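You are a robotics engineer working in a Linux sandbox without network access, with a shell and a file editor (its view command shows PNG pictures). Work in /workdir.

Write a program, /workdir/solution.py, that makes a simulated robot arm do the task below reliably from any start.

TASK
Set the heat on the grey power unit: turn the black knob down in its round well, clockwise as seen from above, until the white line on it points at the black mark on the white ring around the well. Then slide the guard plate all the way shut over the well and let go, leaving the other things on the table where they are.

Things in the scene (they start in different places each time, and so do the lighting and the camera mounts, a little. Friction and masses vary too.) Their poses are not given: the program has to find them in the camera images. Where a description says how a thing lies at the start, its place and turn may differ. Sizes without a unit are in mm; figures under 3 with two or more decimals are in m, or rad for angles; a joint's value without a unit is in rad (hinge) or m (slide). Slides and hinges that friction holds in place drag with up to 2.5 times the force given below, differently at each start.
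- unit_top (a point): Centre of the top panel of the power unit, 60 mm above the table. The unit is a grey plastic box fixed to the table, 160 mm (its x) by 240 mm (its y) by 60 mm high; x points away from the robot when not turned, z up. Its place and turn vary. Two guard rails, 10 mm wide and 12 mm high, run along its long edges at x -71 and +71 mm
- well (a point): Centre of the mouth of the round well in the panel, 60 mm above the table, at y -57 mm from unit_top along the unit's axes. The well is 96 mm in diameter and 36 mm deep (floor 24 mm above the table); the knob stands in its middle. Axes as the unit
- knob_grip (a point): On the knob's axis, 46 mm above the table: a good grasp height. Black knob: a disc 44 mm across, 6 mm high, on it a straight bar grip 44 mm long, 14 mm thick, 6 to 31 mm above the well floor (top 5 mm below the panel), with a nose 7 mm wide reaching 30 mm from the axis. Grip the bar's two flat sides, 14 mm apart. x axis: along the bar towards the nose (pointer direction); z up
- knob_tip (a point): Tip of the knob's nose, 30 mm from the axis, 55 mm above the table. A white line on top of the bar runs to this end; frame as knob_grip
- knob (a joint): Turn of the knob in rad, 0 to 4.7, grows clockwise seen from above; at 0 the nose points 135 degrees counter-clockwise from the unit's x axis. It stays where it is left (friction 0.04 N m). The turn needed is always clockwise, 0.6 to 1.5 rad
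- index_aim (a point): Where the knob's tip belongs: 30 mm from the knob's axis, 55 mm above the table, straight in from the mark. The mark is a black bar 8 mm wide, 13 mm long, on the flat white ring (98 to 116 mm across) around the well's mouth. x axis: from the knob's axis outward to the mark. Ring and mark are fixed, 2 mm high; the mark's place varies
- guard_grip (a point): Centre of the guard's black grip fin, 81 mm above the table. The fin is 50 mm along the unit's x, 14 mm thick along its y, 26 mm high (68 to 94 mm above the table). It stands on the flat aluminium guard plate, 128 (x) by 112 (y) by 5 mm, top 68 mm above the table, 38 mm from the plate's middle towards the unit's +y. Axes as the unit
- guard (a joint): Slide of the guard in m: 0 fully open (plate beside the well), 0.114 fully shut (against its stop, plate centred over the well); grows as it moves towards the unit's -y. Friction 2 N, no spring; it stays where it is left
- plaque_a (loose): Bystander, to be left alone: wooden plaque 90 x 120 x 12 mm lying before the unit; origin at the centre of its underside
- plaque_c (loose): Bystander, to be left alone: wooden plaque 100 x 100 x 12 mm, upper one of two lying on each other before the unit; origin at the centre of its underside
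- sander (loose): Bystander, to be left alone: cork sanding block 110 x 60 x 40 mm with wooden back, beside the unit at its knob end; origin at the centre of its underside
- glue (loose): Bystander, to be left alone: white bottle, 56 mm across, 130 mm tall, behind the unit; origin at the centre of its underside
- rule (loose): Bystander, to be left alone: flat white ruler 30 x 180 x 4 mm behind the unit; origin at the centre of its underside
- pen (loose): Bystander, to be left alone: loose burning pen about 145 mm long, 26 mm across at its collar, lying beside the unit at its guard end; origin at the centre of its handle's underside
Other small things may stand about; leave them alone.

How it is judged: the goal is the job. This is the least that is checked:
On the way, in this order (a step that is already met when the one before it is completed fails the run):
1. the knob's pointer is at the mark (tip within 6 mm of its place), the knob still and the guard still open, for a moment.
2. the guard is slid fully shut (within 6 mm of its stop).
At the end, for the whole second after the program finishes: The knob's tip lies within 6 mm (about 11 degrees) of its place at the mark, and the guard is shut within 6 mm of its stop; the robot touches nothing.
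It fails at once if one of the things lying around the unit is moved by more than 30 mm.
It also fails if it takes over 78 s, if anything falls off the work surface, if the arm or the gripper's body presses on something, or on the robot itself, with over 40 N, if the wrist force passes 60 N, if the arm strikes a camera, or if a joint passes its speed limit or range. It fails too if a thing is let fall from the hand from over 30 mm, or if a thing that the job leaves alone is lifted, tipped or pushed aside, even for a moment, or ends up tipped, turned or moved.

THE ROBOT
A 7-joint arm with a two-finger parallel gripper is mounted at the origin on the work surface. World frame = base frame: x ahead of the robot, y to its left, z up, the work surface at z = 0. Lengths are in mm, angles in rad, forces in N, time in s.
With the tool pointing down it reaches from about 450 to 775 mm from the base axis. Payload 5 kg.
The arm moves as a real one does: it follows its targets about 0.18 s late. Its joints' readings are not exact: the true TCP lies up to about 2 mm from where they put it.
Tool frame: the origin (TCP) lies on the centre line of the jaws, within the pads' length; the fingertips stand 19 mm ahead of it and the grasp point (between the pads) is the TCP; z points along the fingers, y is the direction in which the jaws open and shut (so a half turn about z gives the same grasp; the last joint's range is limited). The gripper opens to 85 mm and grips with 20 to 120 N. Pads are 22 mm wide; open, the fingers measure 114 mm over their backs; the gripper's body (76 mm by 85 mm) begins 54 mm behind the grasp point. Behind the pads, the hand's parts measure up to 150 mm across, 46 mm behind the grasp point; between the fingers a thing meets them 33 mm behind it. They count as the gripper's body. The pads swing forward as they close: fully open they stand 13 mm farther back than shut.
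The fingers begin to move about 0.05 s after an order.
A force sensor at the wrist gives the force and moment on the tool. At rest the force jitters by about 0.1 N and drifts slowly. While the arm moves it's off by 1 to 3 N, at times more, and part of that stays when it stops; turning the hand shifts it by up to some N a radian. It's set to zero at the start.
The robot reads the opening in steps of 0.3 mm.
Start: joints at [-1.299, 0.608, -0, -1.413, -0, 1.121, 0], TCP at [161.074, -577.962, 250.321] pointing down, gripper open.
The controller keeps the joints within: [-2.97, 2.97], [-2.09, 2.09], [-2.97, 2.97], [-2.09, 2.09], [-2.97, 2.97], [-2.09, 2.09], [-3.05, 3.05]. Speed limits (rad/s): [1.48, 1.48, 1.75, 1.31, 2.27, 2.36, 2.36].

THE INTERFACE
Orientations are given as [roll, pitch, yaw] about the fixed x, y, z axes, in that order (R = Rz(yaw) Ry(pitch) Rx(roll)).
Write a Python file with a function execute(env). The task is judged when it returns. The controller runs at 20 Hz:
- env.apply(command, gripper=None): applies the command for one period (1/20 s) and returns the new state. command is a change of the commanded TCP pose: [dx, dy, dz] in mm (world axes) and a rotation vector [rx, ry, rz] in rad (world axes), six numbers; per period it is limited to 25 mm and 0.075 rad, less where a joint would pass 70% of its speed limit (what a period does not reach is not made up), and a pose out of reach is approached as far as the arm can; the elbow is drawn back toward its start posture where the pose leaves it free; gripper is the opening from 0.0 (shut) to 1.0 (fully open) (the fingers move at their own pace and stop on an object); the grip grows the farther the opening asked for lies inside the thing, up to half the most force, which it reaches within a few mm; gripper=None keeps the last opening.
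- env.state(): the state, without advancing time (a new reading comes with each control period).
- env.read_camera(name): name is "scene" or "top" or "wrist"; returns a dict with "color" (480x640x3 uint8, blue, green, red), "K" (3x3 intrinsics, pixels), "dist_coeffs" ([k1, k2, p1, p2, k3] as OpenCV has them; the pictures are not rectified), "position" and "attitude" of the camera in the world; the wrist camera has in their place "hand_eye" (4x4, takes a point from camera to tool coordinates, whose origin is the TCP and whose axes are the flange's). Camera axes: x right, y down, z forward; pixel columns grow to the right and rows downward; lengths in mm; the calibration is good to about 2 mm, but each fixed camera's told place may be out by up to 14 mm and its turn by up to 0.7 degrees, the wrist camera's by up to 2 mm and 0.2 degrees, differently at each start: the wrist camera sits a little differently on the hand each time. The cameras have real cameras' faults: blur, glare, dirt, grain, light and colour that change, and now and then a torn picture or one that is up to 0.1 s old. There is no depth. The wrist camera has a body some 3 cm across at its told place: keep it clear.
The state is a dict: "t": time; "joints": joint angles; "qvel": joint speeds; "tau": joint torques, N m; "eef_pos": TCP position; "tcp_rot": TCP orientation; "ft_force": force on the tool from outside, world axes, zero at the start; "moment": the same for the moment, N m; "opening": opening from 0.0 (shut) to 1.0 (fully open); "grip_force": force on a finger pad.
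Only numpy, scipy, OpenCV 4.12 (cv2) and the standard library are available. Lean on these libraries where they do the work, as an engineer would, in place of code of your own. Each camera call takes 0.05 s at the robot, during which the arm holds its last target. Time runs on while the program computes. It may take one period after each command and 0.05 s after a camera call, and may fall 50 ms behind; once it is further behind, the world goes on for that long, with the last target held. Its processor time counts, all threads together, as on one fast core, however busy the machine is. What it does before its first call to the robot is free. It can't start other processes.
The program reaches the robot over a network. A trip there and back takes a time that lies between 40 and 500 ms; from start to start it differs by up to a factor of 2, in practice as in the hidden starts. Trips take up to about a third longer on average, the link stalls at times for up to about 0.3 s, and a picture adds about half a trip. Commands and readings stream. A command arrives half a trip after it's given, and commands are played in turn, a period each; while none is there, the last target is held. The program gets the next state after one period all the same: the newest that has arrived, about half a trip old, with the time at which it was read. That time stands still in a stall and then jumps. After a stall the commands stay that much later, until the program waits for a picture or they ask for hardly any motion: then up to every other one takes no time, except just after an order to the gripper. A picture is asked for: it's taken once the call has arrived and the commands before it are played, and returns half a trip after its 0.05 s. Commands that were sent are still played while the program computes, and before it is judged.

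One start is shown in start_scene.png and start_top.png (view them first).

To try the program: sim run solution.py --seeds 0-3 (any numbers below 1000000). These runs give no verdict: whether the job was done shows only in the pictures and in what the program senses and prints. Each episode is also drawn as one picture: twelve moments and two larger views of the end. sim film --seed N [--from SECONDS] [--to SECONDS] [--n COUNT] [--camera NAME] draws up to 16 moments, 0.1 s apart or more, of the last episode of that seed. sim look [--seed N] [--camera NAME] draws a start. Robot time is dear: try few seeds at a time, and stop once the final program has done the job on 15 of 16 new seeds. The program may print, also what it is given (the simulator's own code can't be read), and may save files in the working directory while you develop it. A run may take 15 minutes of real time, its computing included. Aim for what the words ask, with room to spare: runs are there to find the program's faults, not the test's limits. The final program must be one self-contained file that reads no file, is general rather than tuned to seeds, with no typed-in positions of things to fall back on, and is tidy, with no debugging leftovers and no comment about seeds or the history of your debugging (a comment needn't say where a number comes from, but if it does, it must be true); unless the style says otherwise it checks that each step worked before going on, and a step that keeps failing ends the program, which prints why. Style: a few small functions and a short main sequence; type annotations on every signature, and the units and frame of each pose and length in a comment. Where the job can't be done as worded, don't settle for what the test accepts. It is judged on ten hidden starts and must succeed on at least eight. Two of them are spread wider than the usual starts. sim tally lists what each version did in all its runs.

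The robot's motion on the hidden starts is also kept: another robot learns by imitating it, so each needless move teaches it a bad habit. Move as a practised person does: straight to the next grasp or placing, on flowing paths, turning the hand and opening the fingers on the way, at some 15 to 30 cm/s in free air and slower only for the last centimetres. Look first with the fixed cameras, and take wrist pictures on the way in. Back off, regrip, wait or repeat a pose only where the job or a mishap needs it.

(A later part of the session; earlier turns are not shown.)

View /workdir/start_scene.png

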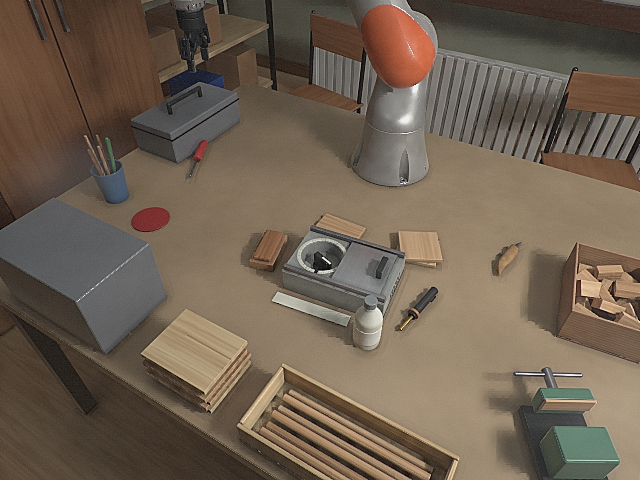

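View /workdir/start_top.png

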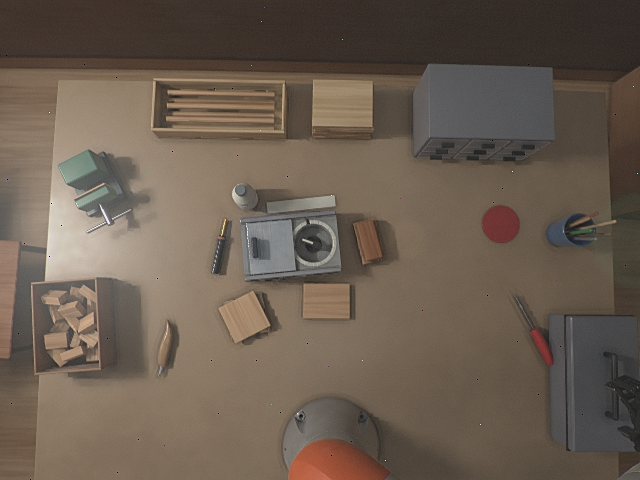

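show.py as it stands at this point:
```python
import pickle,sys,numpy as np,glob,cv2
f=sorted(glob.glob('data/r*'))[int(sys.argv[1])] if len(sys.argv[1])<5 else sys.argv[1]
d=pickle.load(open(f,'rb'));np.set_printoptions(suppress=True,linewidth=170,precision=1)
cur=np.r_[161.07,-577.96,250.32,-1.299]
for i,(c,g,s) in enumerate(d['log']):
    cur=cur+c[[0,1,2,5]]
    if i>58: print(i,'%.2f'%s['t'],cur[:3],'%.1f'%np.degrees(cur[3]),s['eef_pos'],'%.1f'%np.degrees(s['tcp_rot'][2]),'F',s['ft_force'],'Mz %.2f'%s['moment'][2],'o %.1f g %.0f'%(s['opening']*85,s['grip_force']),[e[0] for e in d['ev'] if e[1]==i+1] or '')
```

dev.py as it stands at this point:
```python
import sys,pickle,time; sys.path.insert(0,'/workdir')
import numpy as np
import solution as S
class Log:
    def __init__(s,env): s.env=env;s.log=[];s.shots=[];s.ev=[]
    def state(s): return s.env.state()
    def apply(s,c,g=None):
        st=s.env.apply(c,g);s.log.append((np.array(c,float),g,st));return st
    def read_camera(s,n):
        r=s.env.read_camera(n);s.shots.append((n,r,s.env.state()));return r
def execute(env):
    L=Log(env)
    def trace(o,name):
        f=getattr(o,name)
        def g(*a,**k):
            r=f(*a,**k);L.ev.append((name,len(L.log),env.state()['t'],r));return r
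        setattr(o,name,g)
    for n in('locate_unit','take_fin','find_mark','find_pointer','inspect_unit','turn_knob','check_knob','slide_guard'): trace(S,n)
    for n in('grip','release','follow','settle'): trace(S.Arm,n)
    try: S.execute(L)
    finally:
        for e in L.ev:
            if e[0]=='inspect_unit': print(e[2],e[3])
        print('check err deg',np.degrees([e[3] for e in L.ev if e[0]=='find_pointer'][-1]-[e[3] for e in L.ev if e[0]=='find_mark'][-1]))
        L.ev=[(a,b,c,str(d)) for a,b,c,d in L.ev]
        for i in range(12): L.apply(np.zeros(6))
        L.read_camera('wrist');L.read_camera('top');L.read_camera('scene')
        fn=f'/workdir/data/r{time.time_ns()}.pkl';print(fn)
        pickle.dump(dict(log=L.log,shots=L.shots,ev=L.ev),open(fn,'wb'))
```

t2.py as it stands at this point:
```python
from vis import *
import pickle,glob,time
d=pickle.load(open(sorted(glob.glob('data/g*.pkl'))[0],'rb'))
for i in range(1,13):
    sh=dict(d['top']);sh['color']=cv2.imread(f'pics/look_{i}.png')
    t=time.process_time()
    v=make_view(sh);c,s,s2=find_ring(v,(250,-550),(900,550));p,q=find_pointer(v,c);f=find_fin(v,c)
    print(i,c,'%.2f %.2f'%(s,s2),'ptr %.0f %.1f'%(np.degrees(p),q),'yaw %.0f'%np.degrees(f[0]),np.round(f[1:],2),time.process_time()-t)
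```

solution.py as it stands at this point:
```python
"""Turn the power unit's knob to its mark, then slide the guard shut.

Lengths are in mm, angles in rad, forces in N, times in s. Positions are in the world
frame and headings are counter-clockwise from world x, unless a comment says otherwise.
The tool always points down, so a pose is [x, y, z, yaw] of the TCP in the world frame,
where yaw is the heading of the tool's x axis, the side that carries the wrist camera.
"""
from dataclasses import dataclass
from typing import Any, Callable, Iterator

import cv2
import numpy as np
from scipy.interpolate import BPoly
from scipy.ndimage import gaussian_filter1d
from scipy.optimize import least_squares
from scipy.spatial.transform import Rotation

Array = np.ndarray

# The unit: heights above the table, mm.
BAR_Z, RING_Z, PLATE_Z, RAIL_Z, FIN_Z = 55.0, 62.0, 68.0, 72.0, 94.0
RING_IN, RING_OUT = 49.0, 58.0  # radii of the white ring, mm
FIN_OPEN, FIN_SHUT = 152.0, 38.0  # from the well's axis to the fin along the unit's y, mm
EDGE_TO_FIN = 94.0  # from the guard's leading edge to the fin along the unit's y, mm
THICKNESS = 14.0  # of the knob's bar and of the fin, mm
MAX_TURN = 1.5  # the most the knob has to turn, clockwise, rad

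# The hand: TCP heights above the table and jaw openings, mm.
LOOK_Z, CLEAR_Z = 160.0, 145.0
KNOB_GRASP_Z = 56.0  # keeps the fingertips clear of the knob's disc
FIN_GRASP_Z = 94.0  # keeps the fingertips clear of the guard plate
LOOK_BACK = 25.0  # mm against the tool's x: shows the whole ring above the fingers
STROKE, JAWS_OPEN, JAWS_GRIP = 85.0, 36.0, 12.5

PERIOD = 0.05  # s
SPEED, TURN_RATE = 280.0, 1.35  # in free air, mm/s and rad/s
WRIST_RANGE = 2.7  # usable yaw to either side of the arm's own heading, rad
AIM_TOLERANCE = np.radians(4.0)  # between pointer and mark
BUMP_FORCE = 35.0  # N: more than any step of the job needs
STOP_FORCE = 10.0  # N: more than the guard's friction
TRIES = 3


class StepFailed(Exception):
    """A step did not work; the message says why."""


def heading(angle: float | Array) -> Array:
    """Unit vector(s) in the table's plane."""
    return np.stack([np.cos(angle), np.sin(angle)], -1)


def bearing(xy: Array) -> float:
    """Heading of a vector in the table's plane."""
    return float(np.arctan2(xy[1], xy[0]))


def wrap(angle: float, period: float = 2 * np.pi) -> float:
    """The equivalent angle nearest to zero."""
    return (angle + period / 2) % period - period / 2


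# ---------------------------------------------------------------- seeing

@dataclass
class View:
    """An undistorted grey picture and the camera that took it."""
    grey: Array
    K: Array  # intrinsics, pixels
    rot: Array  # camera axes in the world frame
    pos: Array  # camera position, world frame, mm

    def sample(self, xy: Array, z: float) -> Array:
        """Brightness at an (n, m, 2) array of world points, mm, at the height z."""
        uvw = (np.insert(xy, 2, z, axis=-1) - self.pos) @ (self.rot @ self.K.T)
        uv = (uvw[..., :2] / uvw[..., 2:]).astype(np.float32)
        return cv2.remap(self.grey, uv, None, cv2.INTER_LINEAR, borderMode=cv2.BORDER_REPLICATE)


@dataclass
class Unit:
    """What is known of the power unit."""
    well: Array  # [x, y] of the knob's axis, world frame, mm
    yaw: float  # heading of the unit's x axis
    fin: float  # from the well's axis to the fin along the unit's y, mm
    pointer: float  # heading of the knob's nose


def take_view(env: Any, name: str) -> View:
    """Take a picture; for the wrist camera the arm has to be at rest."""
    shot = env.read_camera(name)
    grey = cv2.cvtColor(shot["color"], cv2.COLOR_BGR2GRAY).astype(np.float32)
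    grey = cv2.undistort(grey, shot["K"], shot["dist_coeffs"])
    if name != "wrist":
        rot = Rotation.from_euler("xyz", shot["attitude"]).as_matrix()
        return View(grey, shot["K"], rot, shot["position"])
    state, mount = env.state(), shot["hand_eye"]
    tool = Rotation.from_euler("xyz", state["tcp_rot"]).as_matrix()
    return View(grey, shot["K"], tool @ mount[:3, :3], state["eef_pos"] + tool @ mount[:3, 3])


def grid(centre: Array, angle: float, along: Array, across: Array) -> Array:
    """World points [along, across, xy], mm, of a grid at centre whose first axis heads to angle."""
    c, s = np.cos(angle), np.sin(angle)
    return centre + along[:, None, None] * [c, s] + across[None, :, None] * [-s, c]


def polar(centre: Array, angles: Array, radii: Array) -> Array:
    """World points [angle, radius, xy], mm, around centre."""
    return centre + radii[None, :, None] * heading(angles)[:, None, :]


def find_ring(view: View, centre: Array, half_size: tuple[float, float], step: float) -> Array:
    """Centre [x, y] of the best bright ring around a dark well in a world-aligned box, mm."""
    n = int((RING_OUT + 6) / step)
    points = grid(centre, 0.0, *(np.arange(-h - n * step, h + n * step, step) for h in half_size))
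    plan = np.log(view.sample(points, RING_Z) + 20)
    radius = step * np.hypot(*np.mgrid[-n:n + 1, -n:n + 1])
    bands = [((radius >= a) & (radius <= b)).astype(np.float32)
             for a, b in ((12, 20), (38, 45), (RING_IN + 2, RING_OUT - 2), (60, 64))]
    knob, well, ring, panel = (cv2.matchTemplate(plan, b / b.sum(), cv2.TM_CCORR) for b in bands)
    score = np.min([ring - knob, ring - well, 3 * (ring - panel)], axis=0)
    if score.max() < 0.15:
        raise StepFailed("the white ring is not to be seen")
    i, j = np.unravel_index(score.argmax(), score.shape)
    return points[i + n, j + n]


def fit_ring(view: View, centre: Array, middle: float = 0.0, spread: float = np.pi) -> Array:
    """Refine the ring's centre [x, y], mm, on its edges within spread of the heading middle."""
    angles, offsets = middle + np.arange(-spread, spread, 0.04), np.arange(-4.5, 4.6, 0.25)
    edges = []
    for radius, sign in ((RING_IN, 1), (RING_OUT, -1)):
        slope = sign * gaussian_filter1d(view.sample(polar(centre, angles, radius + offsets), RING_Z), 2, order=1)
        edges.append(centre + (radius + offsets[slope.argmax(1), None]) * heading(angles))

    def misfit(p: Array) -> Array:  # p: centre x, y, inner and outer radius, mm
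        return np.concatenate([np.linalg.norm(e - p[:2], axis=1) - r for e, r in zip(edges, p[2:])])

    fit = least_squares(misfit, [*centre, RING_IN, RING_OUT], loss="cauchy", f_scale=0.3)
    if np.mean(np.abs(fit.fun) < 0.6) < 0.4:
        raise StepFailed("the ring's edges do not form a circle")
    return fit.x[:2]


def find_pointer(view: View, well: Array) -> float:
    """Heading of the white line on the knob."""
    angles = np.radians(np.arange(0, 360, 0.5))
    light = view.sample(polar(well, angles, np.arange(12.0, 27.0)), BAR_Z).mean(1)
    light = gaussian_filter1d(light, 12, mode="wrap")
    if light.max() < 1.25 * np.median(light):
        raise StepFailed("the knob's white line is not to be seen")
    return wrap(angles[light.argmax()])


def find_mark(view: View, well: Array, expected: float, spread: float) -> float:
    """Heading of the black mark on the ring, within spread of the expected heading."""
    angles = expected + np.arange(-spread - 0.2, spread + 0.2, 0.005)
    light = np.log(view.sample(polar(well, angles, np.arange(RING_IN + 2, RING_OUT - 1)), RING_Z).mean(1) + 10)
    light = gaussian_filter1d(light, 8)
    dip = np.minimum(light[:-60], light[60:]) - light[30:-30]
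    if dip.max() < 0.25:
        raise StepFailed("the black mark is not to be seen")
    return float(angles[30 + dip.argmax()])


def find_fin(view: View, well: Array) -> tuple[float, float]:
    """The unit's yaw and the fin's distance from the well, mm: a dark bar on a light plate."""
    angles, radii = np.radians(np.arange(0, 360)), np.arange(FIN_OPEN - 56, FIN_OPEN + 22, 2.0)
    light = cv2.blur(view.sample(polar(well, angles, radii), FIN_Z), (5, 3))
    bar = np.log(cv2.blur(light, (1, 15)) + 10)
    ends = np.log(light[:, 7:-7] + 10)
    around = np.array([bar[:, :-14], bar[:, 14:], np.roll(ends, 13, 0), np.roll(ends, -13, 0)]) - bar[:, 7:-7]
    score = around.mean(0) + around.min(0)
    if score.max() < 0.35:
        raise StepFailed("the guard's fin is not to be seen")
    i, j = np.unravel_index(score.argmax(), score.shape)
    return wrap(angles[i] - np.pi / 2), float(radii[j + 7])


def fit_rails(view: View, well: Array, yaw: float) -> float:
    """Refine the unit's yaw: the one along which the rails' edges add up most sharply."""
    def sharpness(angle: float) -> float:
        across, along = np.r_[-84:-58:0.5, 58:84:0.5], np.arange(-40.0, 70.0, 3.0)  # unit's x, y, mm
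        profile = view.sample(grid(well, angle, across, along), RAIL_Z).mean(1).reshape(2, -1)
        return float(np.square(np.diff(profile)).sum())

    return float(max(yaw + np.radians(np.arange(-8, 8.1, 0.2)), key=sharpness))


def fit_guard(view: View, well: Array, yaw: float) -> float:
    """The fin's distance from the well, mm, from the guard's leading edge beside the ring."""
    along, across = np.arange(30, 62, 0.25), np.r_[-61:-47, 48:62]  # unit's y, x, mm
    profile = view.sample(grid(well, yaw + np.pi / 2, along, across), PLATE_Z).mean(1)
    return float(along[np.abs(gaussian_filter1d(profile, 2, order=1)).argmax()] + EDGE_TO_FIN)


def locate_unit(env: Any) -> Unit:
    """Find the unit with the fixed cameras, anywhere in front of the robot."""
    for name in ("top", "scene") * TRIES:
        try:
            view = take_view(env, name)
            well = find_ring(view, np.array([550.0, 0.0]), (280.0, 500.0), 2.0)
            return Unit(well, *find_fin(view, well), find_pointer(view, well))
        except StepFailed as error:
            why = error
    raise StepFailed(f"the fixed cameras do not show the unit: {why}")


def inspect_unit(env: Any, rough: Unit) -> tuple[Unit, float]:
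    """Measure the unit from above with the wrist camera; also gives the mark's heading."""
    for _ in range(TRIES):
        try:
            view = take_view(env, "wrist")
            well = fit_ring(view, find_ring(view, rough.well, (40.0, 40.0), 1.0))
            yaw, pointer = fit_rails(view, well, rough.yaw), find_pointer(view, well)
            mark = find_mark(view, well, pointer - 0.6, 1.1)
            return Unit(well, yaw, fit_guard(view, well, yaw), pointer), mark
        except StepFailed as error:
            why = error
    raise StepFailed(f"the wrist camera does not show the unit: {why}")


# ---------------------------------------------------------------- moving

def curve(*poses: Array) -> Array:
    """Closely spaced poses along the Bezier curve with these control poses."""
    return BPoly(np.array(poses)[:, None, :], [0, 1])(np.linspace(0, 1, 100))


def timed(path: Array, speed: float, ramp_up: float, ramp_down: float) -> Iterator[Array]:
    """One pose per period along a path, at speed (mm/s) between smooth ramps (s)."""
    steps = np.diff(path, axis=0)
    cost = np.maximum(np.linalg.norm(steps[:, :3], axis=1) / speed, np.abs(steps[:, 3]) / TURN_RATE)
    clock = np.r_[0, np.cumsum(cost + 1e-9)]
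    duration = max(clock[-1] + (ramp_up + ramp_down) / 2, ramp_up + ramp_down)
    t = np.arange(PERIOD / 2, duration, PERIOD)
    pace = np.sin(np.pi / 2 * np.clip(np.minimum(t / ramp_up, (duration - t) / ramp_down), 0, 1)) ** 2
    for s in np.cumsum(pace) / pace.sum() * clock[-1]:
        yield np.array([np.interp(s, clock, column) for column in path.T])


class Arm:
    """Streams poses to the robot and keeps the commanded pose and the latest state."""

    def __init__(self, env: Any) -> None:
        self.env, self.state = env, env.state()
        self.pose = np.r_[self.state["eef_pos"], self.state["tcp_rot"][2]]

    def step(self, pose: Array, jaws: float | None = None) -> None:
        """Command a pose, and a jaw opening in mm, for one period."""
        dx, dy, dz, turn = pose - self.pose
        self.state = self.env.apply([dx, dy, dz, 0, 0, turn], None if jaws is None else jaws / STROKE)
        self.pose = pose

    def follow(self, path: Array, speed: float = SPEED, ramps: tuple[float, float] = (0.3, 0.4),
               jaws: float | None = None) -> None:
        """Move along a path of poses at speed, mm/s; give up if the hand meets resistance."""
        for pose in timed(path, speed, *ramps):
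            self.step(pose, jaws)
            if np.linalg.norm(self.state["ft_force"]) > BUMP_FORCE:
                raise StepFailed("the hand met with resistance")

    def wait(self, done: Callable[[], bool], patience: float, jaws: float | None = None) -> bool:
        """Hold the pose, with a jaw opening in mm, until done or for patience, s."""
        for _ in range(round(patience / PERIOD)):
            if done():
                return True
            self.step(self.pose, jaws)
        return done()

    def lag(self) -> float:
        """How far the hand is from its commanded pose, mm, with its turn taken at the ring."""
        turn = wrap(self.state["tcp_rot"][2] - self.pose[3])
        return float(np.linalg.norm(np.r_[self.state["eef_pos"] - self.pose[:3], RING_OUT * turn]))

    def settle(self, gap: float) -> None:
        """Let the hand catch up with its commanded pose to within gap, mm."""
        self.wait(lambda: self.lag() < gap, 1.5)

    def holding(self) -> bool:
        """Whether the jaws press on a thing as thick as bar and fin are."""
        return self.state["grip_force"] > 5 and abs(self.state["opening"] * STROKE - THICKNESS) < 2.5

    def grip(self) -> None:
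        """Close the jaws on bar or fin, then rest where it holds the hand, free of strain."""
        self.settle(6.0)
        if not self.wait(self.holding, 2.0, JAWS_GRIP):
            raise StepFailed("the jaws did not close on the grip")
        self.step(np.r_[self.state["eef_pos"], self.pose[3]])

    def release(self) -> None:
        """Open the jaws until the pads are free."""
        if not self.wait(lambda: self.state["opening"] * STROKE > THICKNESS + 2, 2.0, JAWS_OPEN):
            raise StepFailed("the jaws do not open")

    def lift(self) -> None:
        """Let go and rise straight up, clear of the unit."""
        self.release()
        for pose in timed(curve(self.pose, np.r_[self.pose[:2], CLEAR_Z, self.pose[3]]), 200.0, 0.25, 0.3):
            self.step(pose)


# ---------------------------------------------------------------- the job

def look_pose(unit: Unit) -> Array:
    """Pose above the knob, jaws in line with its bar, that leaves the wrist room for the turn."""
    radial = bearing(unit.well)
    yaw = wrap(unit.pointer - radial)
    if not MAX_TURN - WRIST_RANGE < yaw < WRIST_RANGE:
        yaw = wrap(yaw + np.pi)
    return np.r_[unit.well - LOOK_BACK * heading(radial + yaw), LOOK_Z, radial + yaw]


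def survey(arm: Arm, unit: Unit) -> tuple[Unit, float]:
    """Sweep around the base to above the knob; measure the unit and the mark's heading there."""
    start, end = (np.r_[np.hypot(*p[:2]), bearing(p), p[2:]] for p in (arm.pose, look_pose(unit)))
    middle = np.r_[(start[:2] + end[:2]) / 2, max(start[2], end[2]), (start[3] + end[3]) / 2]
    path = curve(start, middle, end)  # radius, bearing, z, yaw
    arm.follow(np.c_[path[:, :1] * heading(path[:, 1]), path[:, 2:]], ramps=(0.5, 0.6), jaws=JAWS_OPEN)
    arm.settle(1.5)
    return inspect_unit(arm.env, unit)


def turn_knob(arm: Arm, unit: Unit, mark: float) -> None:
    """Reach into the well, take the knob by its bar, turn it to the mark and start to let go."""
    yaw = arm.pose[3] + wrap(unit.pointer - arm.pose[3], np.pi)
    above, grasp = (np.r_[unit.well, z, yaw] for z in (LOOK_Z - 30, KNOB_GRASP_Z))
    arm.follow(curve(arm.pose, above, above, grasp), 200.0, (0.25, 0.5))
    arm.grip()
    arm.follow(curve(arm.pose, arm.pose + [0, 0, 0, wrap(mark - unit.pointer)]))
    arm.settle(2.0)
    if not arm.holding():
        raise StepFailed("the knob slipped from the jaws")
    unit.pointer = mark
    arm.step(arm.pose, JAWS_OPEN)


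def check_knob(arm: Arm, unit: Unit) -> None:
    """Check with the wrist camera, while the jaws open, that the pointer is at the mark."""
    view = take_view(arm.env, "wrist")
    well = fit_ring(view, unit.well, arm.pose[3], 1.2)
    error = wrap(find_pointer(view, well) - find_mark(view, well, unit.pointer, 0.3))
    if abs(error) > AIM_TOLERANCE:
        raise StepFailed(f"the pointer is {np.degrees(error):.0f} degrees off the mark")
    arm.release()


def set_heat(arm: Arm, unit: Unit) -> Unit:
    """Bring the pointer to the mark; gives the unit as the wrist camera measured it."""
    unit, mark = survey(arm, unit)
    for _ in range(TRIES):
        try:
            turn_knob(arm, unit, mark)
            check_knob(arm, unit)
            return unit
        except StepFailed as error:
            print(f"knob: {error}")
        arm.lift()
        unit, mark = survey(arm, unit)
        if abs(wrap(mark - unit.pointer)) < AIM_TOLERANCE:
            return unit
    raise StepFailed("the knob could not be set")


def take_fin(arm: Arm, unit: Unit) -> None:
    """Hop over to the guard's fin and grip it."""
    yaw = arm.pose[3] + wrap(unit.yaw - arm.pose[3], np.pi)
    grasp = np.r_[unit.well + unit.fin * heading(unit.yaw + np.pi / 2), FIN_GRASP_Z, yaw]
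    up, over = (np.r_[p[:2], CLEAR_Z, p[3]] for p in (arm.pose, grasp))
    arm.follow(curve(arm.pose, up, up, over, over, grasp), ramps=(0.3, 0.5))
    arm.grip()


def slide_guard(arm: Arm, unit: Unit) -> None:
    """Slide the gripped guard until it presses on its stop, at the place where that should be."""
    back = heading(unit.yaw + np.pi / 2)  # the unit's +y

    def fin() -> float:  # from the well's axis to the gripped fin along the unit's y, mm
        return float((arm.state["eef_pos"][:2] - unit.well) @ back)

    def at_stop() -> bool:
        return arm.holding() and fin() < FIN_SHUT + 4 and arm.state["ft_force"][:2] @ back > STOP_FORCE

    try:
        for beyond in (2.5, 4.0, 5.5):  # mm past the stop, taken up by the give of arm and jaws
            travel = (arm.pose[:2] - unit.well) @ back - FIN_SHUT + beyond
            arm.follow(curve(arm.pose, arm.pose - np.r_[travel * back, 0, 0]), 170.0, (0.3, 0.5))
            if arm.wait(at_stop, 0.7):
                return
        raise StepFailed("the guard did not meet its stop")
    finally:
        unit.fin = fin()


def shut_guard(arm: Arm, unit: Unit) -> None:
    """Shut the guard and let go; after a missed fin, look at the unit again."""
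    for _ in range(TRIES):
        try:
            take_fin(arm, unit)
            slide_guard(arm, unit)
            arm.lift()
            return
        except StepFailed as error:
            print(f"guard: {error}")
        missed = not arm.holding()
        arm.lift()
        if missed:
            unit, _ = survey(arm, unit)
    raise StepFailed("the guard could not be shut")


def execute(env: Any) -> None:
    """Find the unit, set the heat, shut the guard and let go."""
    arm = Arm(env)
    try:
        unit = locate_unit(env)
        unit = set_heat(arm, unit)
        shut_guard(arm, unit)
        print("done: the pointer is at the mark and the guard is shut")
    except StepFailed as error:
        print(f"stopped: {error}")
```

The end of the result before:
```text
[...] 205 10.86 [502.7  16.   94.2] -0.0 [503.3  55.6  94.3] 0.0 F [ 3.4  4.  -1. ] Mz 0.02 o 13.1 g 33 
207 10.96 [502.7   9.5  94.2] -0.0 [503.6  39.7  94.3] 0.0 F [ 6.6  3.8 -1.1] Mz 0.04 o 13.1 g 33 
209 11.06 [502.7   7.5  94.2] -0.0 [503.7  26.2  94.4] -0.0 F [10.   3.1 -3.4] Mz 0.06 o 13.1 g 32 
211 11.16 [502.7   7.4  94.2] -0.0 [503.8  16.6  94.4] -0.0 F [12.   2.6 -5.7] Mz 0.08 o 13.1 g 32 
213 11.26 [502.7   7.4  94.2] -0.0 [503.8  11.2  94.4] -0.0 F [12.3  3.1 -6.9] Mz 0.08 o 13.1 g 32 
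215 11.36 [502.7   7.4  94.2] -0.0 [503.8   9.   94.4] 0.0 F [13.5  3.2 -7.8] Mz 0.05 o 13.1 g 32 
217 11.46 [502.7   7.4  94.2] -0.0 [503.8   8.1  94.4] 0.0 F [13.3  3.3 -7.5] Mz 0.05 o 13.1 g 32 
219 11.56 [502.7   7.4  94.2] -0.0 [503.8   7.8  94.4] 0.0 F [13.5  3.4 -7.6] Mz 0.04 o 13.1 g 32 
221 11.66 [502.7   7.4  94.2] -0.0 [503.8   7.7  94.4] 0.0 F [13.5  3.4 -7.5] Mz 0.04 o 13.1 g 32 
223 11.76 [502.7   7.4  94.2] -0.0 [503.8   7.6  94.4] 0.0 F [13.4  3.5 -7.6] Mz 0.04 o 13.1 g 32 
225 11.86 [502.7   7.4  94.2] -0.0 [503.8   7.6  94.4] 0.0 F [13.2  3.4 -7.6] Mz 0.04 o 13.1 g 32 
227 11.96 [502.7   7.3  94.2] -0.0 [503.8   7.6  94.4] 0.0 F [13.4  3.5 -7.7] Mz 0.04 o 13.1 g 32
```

```bash
cd /workdir; python3 - <<'E'
s=open('solution.py').read()
def rep(a,b):
    global s
    assert s.count(a)==1,a
    s=s.replace(a,b)
rep('''BUMP_FORCE = 35.0  # N: more than any step of the job needs
''','''BUMP_FORCE, STRAIN_FORCE = 20.0, 45.0  # N: the most allowed with a free and a gripping hand
''')
rep('''self.state["tcp_rot"][2]]

    def step''','''self.state["tcp_rot"][2]]
        self.give = np.zeros((3, 3))  # projects onto the world directions in which the hand yields

    def step''')
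rep('''        dx, dy, dz, turn = pose - self.pose
''','''        if jaws == JAWS_OPEN:
            self.give = np.zeros((3, 3))
        relaxed = (self.pose[:3] + self.state["eef_pos"]) / 2
        pose = pose + np.r_[self.give @ (relaxed - pose[:3]), 0]
        dx, dy, dz, turn = pose - self.pose
''')
rep('''> BUMP_FORCE:''','''> (STRAIN_FORCE if self.give.any() else BUMP_FORCE):''')
rep('''    def grip(self) -> None:
        """Close the jaws on bar or fin, then rest where it holds the hand, free of strain."""''','''    def grip(self, give: Array) -> None:
        """Close the jaws on bar or fin; until they open, yield to it in the directions of give."""''')
rep('''        self.step(np.r_[self.state["eef_pos"], self.pose[3]])
''','''        self.give = give
''')
rep('''    def release(self) -> None:
        """Open the jaws until the pads are free."""
''','''    def release(self) -> None:
        """Open the jaws until the pads are free."""
        self.step(self.pose, JAWS_OPEN)
''')
rep('THICKNESS + 2, 2.0, JAWS_OPEN)','THICKNESS + 2, 2.0)')
rep('''    arm.grip()
    arm.follow(curve(arm.pose, arm.pose + [0''','''    arm.grip(np.eye(3))
    arm.follow(curve(arm.pose, arm.pose + [0''')
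rep('''    unit.pointer = mark
''','''    across = heading(mark + np.pi / 2)  # in this direction the bar has centred the hand on the axis
    unit.well = unit.well + (arm.state["eef_pos"][:2] - unit.well) @ across * across
    unit.pointer = mark
''')
rep('''    grasp = np.r_[unit.well + unit.fin * heading(unit.yaw + np.pi / 2), FIN_GRASP_Z, yaw]
''','''    back = np.r_[heading(unit.yaw + np.pi / 2), 0]  # the unit's +y
    grasp = np.r_[unit.well + unit.fin * back[:2], FIN_GRASP_Z, yaw]
''')
rep('''    arm.grip()
''','''    arm.grip(np.eye(3) - np.outer(back, back))
''')
open('solution.py','w').write(s)
d=open('dev.py').read().replace("L.ev.append((name,len(L.log),env.state()['t'],r))","L.ev.append((name,len(L.log),env.state()['t'],copy.deepcopy(r)))").replace("import sys,","import copy,sys,")
d=d.replace("        L.ev=[(a","""        prev=0
        for e in L.ev:
            if e[0] in('turn_knob','take_fin','slide_guard'):
                print(e[0],'t',e[2],'Fmax %.0f'%max(np.linalg.norm(x[2]['ft_force']) for x in L.log[prev:e[1]+5]),end='; ');prev=e[1]+5
        print('end',env.state()['t'],'stop at',U[-1].fin if U else None)
        L.ev=[(a""").replace("    try: S.execute(L)","""    U=[];sg=S.slide_guard
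    S.slide_guard=lambda a,u:(U.append(u),sg(a,u))[1]
    try: S.execute(L)""")
open('dev.py','w').write(d)
E
sim run dev.py --seeds 2-5; python3 show.py -1 | sed -n '30,170p' | awk 'NR%2==0'
cat > t5.py <<'E'
import solution as S,pickle,glob,cv2,numpy as np
class Env:
    def __init__(s,shot,st=None): s.shot,s.st=shot,st
    def read_camera(s,n): return s.shot
d=pickle.load(open(sorted(glob.glob('data/g*.pkl'))[0],'rb'));tiles=[]
for l in open('looks.txt'):
    sh=dict(d['top']);sh['color']=cv2.imread(l.split()[-1])
    try: u=S.locate_unit(Env(sh))
    except S.StepFailed as e: print(l,e);continue
    v=S.take_view(Env(sh),'top')
    im=cv2.cvtColor(v.sample(S.grid(u.well,u.yaw,np.arange(95,-95,-1.6),np.arange(200,-100,-1.6)),62).clip(0,255).astype('u1'),cv2.COLOR_GRAY2BGR)
    a=u.pointer-u.yaw;c=np.array([125,59]);cv2.circle(im,(c-28*np.array([np.sin(a),np.cos(a)])).astype(int),2,(0,0,255),-1)
    cv2.putText(im,'%d %d r%d'%(np.degrees(u.yaw),np.degrees(a),np.hypot(*u.well)),(2,12),0,.4,(0,255,0));tiles.append(im)
cv2.imwrite('m.png',np.vstack([np.hstack(tiles[i:i+10]) for i in range(0,len(tiles)-9,10)]))
E
python3 t5.py
```

View /workdir/m.png

```text
seed 2: ran (13.42 s)
  peaks (forces smoothed over 0.04 s; joint_speed as a share of its limit): {'wrist_N': 25.75, 'joint_speed': 0.44}
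  printed:
    done: the pointer is at the mark and the guard is shut
    3.7833 (Unit(well=array([511.96200493,  -1.05406411]), yaw=-0.027925268031909173, fin=143.25, pointer=np.float64(1.3264502315156905)), -0.043549768484320794)
    check err deg 0.28169683048886573
    turn_knob t 6.7833 Fmax 18; take_fin t 8.8 Fmax 9; slide_guard t 10.05 Fmax 27; end 10.8 stop at 37.80259371474255
    /workdir/data/r1799214094604761929.pkl
seed 3: ran (13.27 s)
  peaks (forces smoothed over 0.04 s; joint_speed as a share of its limit): {'wrist_N': 20.24, 'joint_speed': 0.45}
  printed:
    done: the pointer is at the mark and the guard is shut
    3.6917 (Unit(well=array([566.90743175, -33.4930767 ]), yaw=0.13962634015954625, fin=150.5, pointer=np.float64(1.3089969389957474)), 0.1639969389957313)
    check err deg 0.10366754248013528
    turn_knob t 6.5917 Fmax 10; take_fin t 8.6167 Fmax 9; slide_guard t 9.9167 Fmax 21; end 10.6667 stop at 37.529881118433195
    /workdir/data/r1799214094625615627.pkl
seed 4: ran (13.26 s)
  peaks (forces smoothed over 0.04 s; joint_speed as a share of its limit): {'wrist_N': 21.52, 'joint_speed': 0.43}
  printed:
    done: the pointer is at the mark and the guard is shut
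    3.7333 (Unit(well=array([512.31438828,  -3.22080439]), yaw=0.006981317007977236, fin=144.75, pointer=np.float64(1.1082840750163996)), 0.033284075016381975)
    check err deg 0.8794418741298701
    turn_knob t 6.5833 Fmax 10; take_fin t 8.6083 Fmax 9; slide_guard t 9.9083 Fmax 23; end 10.6583 stop at 37.35113330247401
    /workdir/data/r1799214093973248146.pkl
seed 5: ran (13.22 s)
  peaks (forces smoothed over 0.04 s; joint_speed as a share of its limit): {'wrist_N': 25.83, 'joint_speed': 0.44}
  printed:
    done: the pointer is at the mark and the guard is shut
    3.6083 (Unit(well=array([502.70392878, -28.13722127]), yaw=-9.020562075079397e-17, fin=139.5, pointer=np.float64(1.439896632895322)), -0.03510336710468709)
    check err deg 0.011274781796935618
    turn_knob t 6.6583 Fmax 26; take_fin t 8.6583 Fmax 9; slide_guard t 9.9083 Fmax 22; end 10.6583 stop at 37.34496215016944
    /workdir/data/r1799214094588351320.pkl
seed 2 drawn, picture: /workdir/pics/film_20_2.png
seed 3 drawn, picture: /workdir/pics/film_20_3.png
seed 4 drawn, picture: /workdir/pics/film_20_4.png
seed 5 drawn, picture: /workdir/pics/film_20_5.png
4 run
89 4.89 [566.9 -33.5  56. ] 75.0 [566.8 -33.5  57.5] 75.0 F [-0.5  0.3 -0.8] Mz 0.01 o 35.9 g 0 
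91 4.99 [566.9 -33.5  56. ] 75.0 [566.9 -33.5  56.5] 75.0 F [-1.  -0.4 -1. ] Mz 0.01 o 31.3 g 0 
93 5.09 [566.9 -33.5  56. ] 75.0 [566.9 -33.5  56.2] 75.0 F [-0.3 -0.6 -0.6] Mz 0.00 o 16.6 g 0 
95 5.19 [566.9 -33.5  56.1] 74.9 [566.8 -33.5  56.2] 75.0 F [-3.6  0.1  8. ] Mz -0.01 o 13.1 g 33 
97 5.29 [566.8 -33.5  56.2] 72.9 [566.8 -33.5  56.2] 75.0 F [-3.9  0.1  8.7] Mz -0.01 o 13.1 g 33 
99 5.39 [566.8 -33.5  56.2] 67.2 [566.8 -33.5  56.2] 74.9 F [-3.4 -0.2  7.1] Mz 0.06 o 13.1 g 33 
101 5.49 [566.8 -33.5  56.2] 59.5 [566.8 -33.5  56.2] 73.8 F [-1.9 -0.5  5. ] Mz 0.07 o 13.1 g 33 
103 5.59 [566.8 -33.5  56.2] 51.8 [566.8 -33.5  56.2] 70.3 F [-0.7 -0.8  4.3] Mz 0.07 o 13.1 g 33 
105 5.69 [566.8 -33.5  56.2] 44.1 [566.8 -33.5  56.2] 64.6 F [ 0.3 -1.3  4.5] Mz 0.07 o 13.1 g 33 
107 5.79 [566.8 -33.6  56.2] 36.3 [566.9 -33.6  56.2] 57.6 F [ 2.  -2.7  2.2] Mz 0.07 o 13.1 g 32 
109 5.89 [566.9 -33.6  56.2] 28.6 [567.  -33.7  56.2] 50.2 F [ 2.1 -2.3  2.2] Mz 0.08 o 13.1 g 32 
111 5.99 [567.  -33.7  56.2] 20.9 [567.  -33.8  56.2] 42.5 F [ 2.7 -3.7  1. ] Mz 0.08 o 13.1 g 32 
113 6.09 [567.  -33.8  56.2] 14.4 [567.1 -33.9  56.2] 34.8 F [ 3.6 -5.   0.4] Mz 0.08 o 13.1 g 32 
115 6.19 [567.1 -33.9  56.2] 10.6 [567.1 -34.   56.2] 27.2 F [ 3.6 -5.9  0.6] Mz 0.07 o 13.1 g 32 
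117 6.29 [567.1 -34.   56.2] 9.4 [567.2 -34.1  56.2] 20.1 F [ 2.8 -5.2 -0.3] Mz 0.06 o 13.1 g 32 
119 6.39 [567.2 -34.1  56.2] 9.4 [567.2 -34.2  56.2] 14.8 F [ 2.6 -5.2 -1.9] Mz 0.06 o 13.1 g 32 
121 6.49 [567.2 -34.2  56.2] 9.4 [567.3 -34.3  56.2] 11.6 F [ 1.9 -5.3 -1.9] Mz 0.06 o 13.1 g 32 
123 6.59 [567.2 -34.3  56.2] 9.4 [567.3 -34.4  56.2] 10.3 F [ 1.7 -3.8 -1.1] Mz 0.06 o 13.1 g 32 ['turn_knob', 'find_pointer', 'find_mark']
125 6.92 [567.2 -34.3  56.4] 9.4 [567.2 -34.3  56.2] 9.4 F [-0.4 -0.1 -0.3] Mz 0.00 o 35.9 g 0 
127 7.02 [567.2 -34.3  63.7] 9.4 [567.2 -34.3  56.2] 9.4 F [-0.7 -0.  -0.1] Mz -0.00 o 35.9 g 0 
129 7.12 [567.2 -33.7  84.4] 9.4 [567.2 -34.3  56.5] 9.4 F [-0.2 -0.1 -1.2] Mz -0.01 o 35.9 g 0 
131 7.22 [566.4 -28.1 111.4] 9.3 [567.1 -34.2  60.4] 9.4 F [-0.  -0.3 -3.1] Mz 0.00 o 35.9 g 0 
133 7.32 [563.6  -8.7 130.6] 9.2 [567.1 -33.9  72.8] 9.4 F [-0.8 -1.1 -2.4] Mz -0.00 o 35.9 g 0 
135 7.42 [559.8  17.8 138.4] 8.9 [567.  -30.6  93.1] 9.3 F [-0.2 -1.8 -1.4] Mz -0.00 o 35.9 g 0 
137 7.52 [555.9  45.4 140.8] 8.6 [565.8 -19.4 113.8] 9.2 F [ 1.2 -1.9 -0.7] Mz 0.00 o 35.9 g 0 
139 7.62 [552.   73.1 139.5] 8.4 [563.1   0.5 128.1] 9.0 F [-0.4 -1.1  0.4] Mz -0.00 o 35.9 g 0 
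141 7.72 [548.3  99.2 132.8] 8.1 [559.7  25.  135.7] 8.8 F [-0.4 -1.9  0.5] Mz 0.00 o 35.9 g 0 
143 7.82 [546.3 113.1 116. ] 8.0 [556.1  51.5 138.2] 8.6 F [-1.2 -1.8  1.5] Mz -0.00 o 35.9 g 0 
145 7.92 [546.1 114.6 101.5] 8.0 [552.3  77.7 135.5] 8.4 F [-1.3  0.9  2.4] Mz -0.00 o 35.9 g 0 
147 8.02 [546.1 114.6  95.1] 8.0 [549.3  97.9 125.7] 8.2 F [-1.3  1.4  1.5] Mz -0.01 o 35.9 g 0 
149 8.12 [546.1 114.7  94. ] 8.0 [547.4 108.2 112.7] 8.1 F [-0.2  0.3 -0.3] Mz -0.00 o 35.9 g 0 ['follow']
151 8.22 [546.1 114.7  94. ] 8.0 [546.6 112.3 102.7] 8.0 F [-1.3  0.3 -1.8] Mz -0.00 o 35.9 g 0 
153 8.32 [546.1 114.7  94. ] 8.0 [546.2 113.8  97.4] 8.0 F [-0.5 -0.5 -0.7] Mz -0.01 o 35.9 g 0 
155 8.42 [546.1 114.7  94. ] 8.0 [546.1 114.3  95.2] 8.0 F [-0.4 -0.6 -0.9] Mz -0.01 o 35.9 g 0 
157 8.52 [546.1 114.7  94. ] 8.0 [546.1 114.5  94.4] 8.0 F [-0.3 -0.2 -0.7] Mz -0.01 o 24.1 g 0 
159 8.62 [546.1 114.7  94. ] 8.0 [546.1 114.6  94.2] 8.0 F [-2.6 -0.7  7.1] Mz 0.05 o 13.1 g 33 ['grip', 'take_fin']
161 8.72 [546.3 113.3  94.2] 8.0 [546.1 114.6  94.2] 8.0 F [-3.  -1.   7.9] Mz 0.05 o 13.1 g 33 
163 8.82 [547.5 104.9  94.2] 8.0 [546.1 114.6  94.2] 8.0 F [-2.8 -0.7  7.6] Mz 0.06 o 13.1 g 33 
165 8.92 [549.7  89.4  94.2] 8.0 [546.2 114.   94.3] 8.0 F [-2.8  3.4  5.6] Mz 0.05 o 13.1 g 33 
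167 9.02 [552.   72.6  94.3] 8.0 [546.9 109.5  94.3] 8.0 F [-1.4  4.3  3.6] Mz 0.02 o 13.1 g 33 
169 9.12 [554.5  55.7  94.3] 8.0 [548.5  99.2  94.3] 8.0 F [0.5 3.9 1.8] Mz 0.04 o 13.1 g 33 
171 9.22 [557.   38.9  94.3] 8.0 [550.7  85.   94.3] 8.0 F [1.2 4.6 0.4] Mz 0.06 o 13.1 g 33 
173 9.32 [559.4  23.1  94.3] 8.0 [553.1  69.2  94.4] 8.0 F [ 2.3  3.  -1.7] Mz 0.07 o 13.1 g 33 
175 9.42 [561.3  10.9  94.4] 8.0 [555.7  52.8  94.4] 8.0 F [ 3.3  4.8 -2.9] Mz 0.07 o 13.1 g 32 
177 9.52 [562.6   3.7  94.4] 8.0 [558.2  36.7  94.4] 8.0 F [ 6.3  3.5 -4.5] Mz 0.09 o 13.1 g 32 
179 9.62 [563.1   1.1  94.4] 8.0 [560.4  22.5  94.4] 8.0 F [ 7.4  3.5 -6.1] Mz 0.10 o 13.1 g 32 
181 9.72 [563.4   0.9  94.4] 8.0 [562.   12.   94.4] 8.0 F [ 8.6  3.1 -7.4] Mz 0.11 o 13.1 g 32 ['follow']
183 9.82 [563.5   1.   94.4] 8.0 [563.    5.8  94.4] 8.0 F [ 8.3  3.7 -7.4] Mz 0.11 o 13.1 g 32 
185 9.92 [563.7   1.   94.4] 8.0 [563.5   3.   94.4] 8.0 F [ 5.  13.9 -4.9] Mz 0.09 o 13.1 g 33 ['slide_guard']
187 10.02 [563.7   1.   94.4] 8.0 [563.6   2.9  94.4] 8.1 F [ 2.4 19.5 -3. ] Mz 0.03 o 13.1 g 33 
189 10.12 [563.7   1.   94.4] 8.0 [563.6   2.2  94.4] 8.0 F [-0.5 -0.5 -0.3] Mz -0.00 o 17.9 g 0 ['release']
191 10.22 [563.7   1.   96.5] 8.0 [563.6   1.1  94.4] 8.0 F [-0.4 -0.5 -0.2] Mz -0.01 o 32.7 g 0 
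193 10.32 [563.7   1.  108.4] 8.0 [563.6   1.   94.4] 8.0 F [-0.4 -0.5 -0.6] Mz 0.00 o 35.9 g 0 
195 10.42 [563.7   1.  126.5] 8.0 [563.6   1.   95.7] 8.0 F [-1.1 -0.4 -2.2] Mz 0.00 o 35.9 g 0 
197 10.52 [563.7   1.  140.1] 8.0 [563.5   1.  102.2] 8.0 F [-0.9  0.1 -1.9] Mz 0.00 o 35.9 g 0 
199 10.62 [563.7   1.  144.8] 8.0 [563.7   1.  114.8] 8.0 F [-0.5 -1.5 -1.8] Mz -0.01 o 35.9 g 0 
201 10.72 [563.7   1.  145. ] 8.0 [563.9   1.  128.5] 8.0 F [ 0.4 -0.  -0.5] Mz -0.00 o 35.9 g 0 
203 10.82 [563.7   1.  145. ] 8.0 [563.9   1.  138. ] 8.0 F [-0.6  0.4  0.9] Mz 0.00 o 35.9 g 0 
205 10.92 [563.7   1.  145. ] 8.0 [563.8   1.  142.4] 8.0 F [-0.7 -0.6  0.1] Mz -0.00 o 35.9 g 0 
207 11.02 [563.7   1.  145. ] 8.0 [563.7   1.  144.1] 8.0 F [-0.2 -0.2 -0.5] Mz 0.00 o 35.9 g 0 
209 11.12 [563.7   1.  145. ] 8.0 [563.7   1.  144.7] 8.0 F [-0.  -0.2 -0.7] Mz -0.00 o 35.9 g 0 
211 11.22 [563.7   1.  145. ] 8.0 [563.7   1.  144.9] 8.0 F [-0.3 -0.3 -0.7] Mz -0.01 o 35.9 g 0
```

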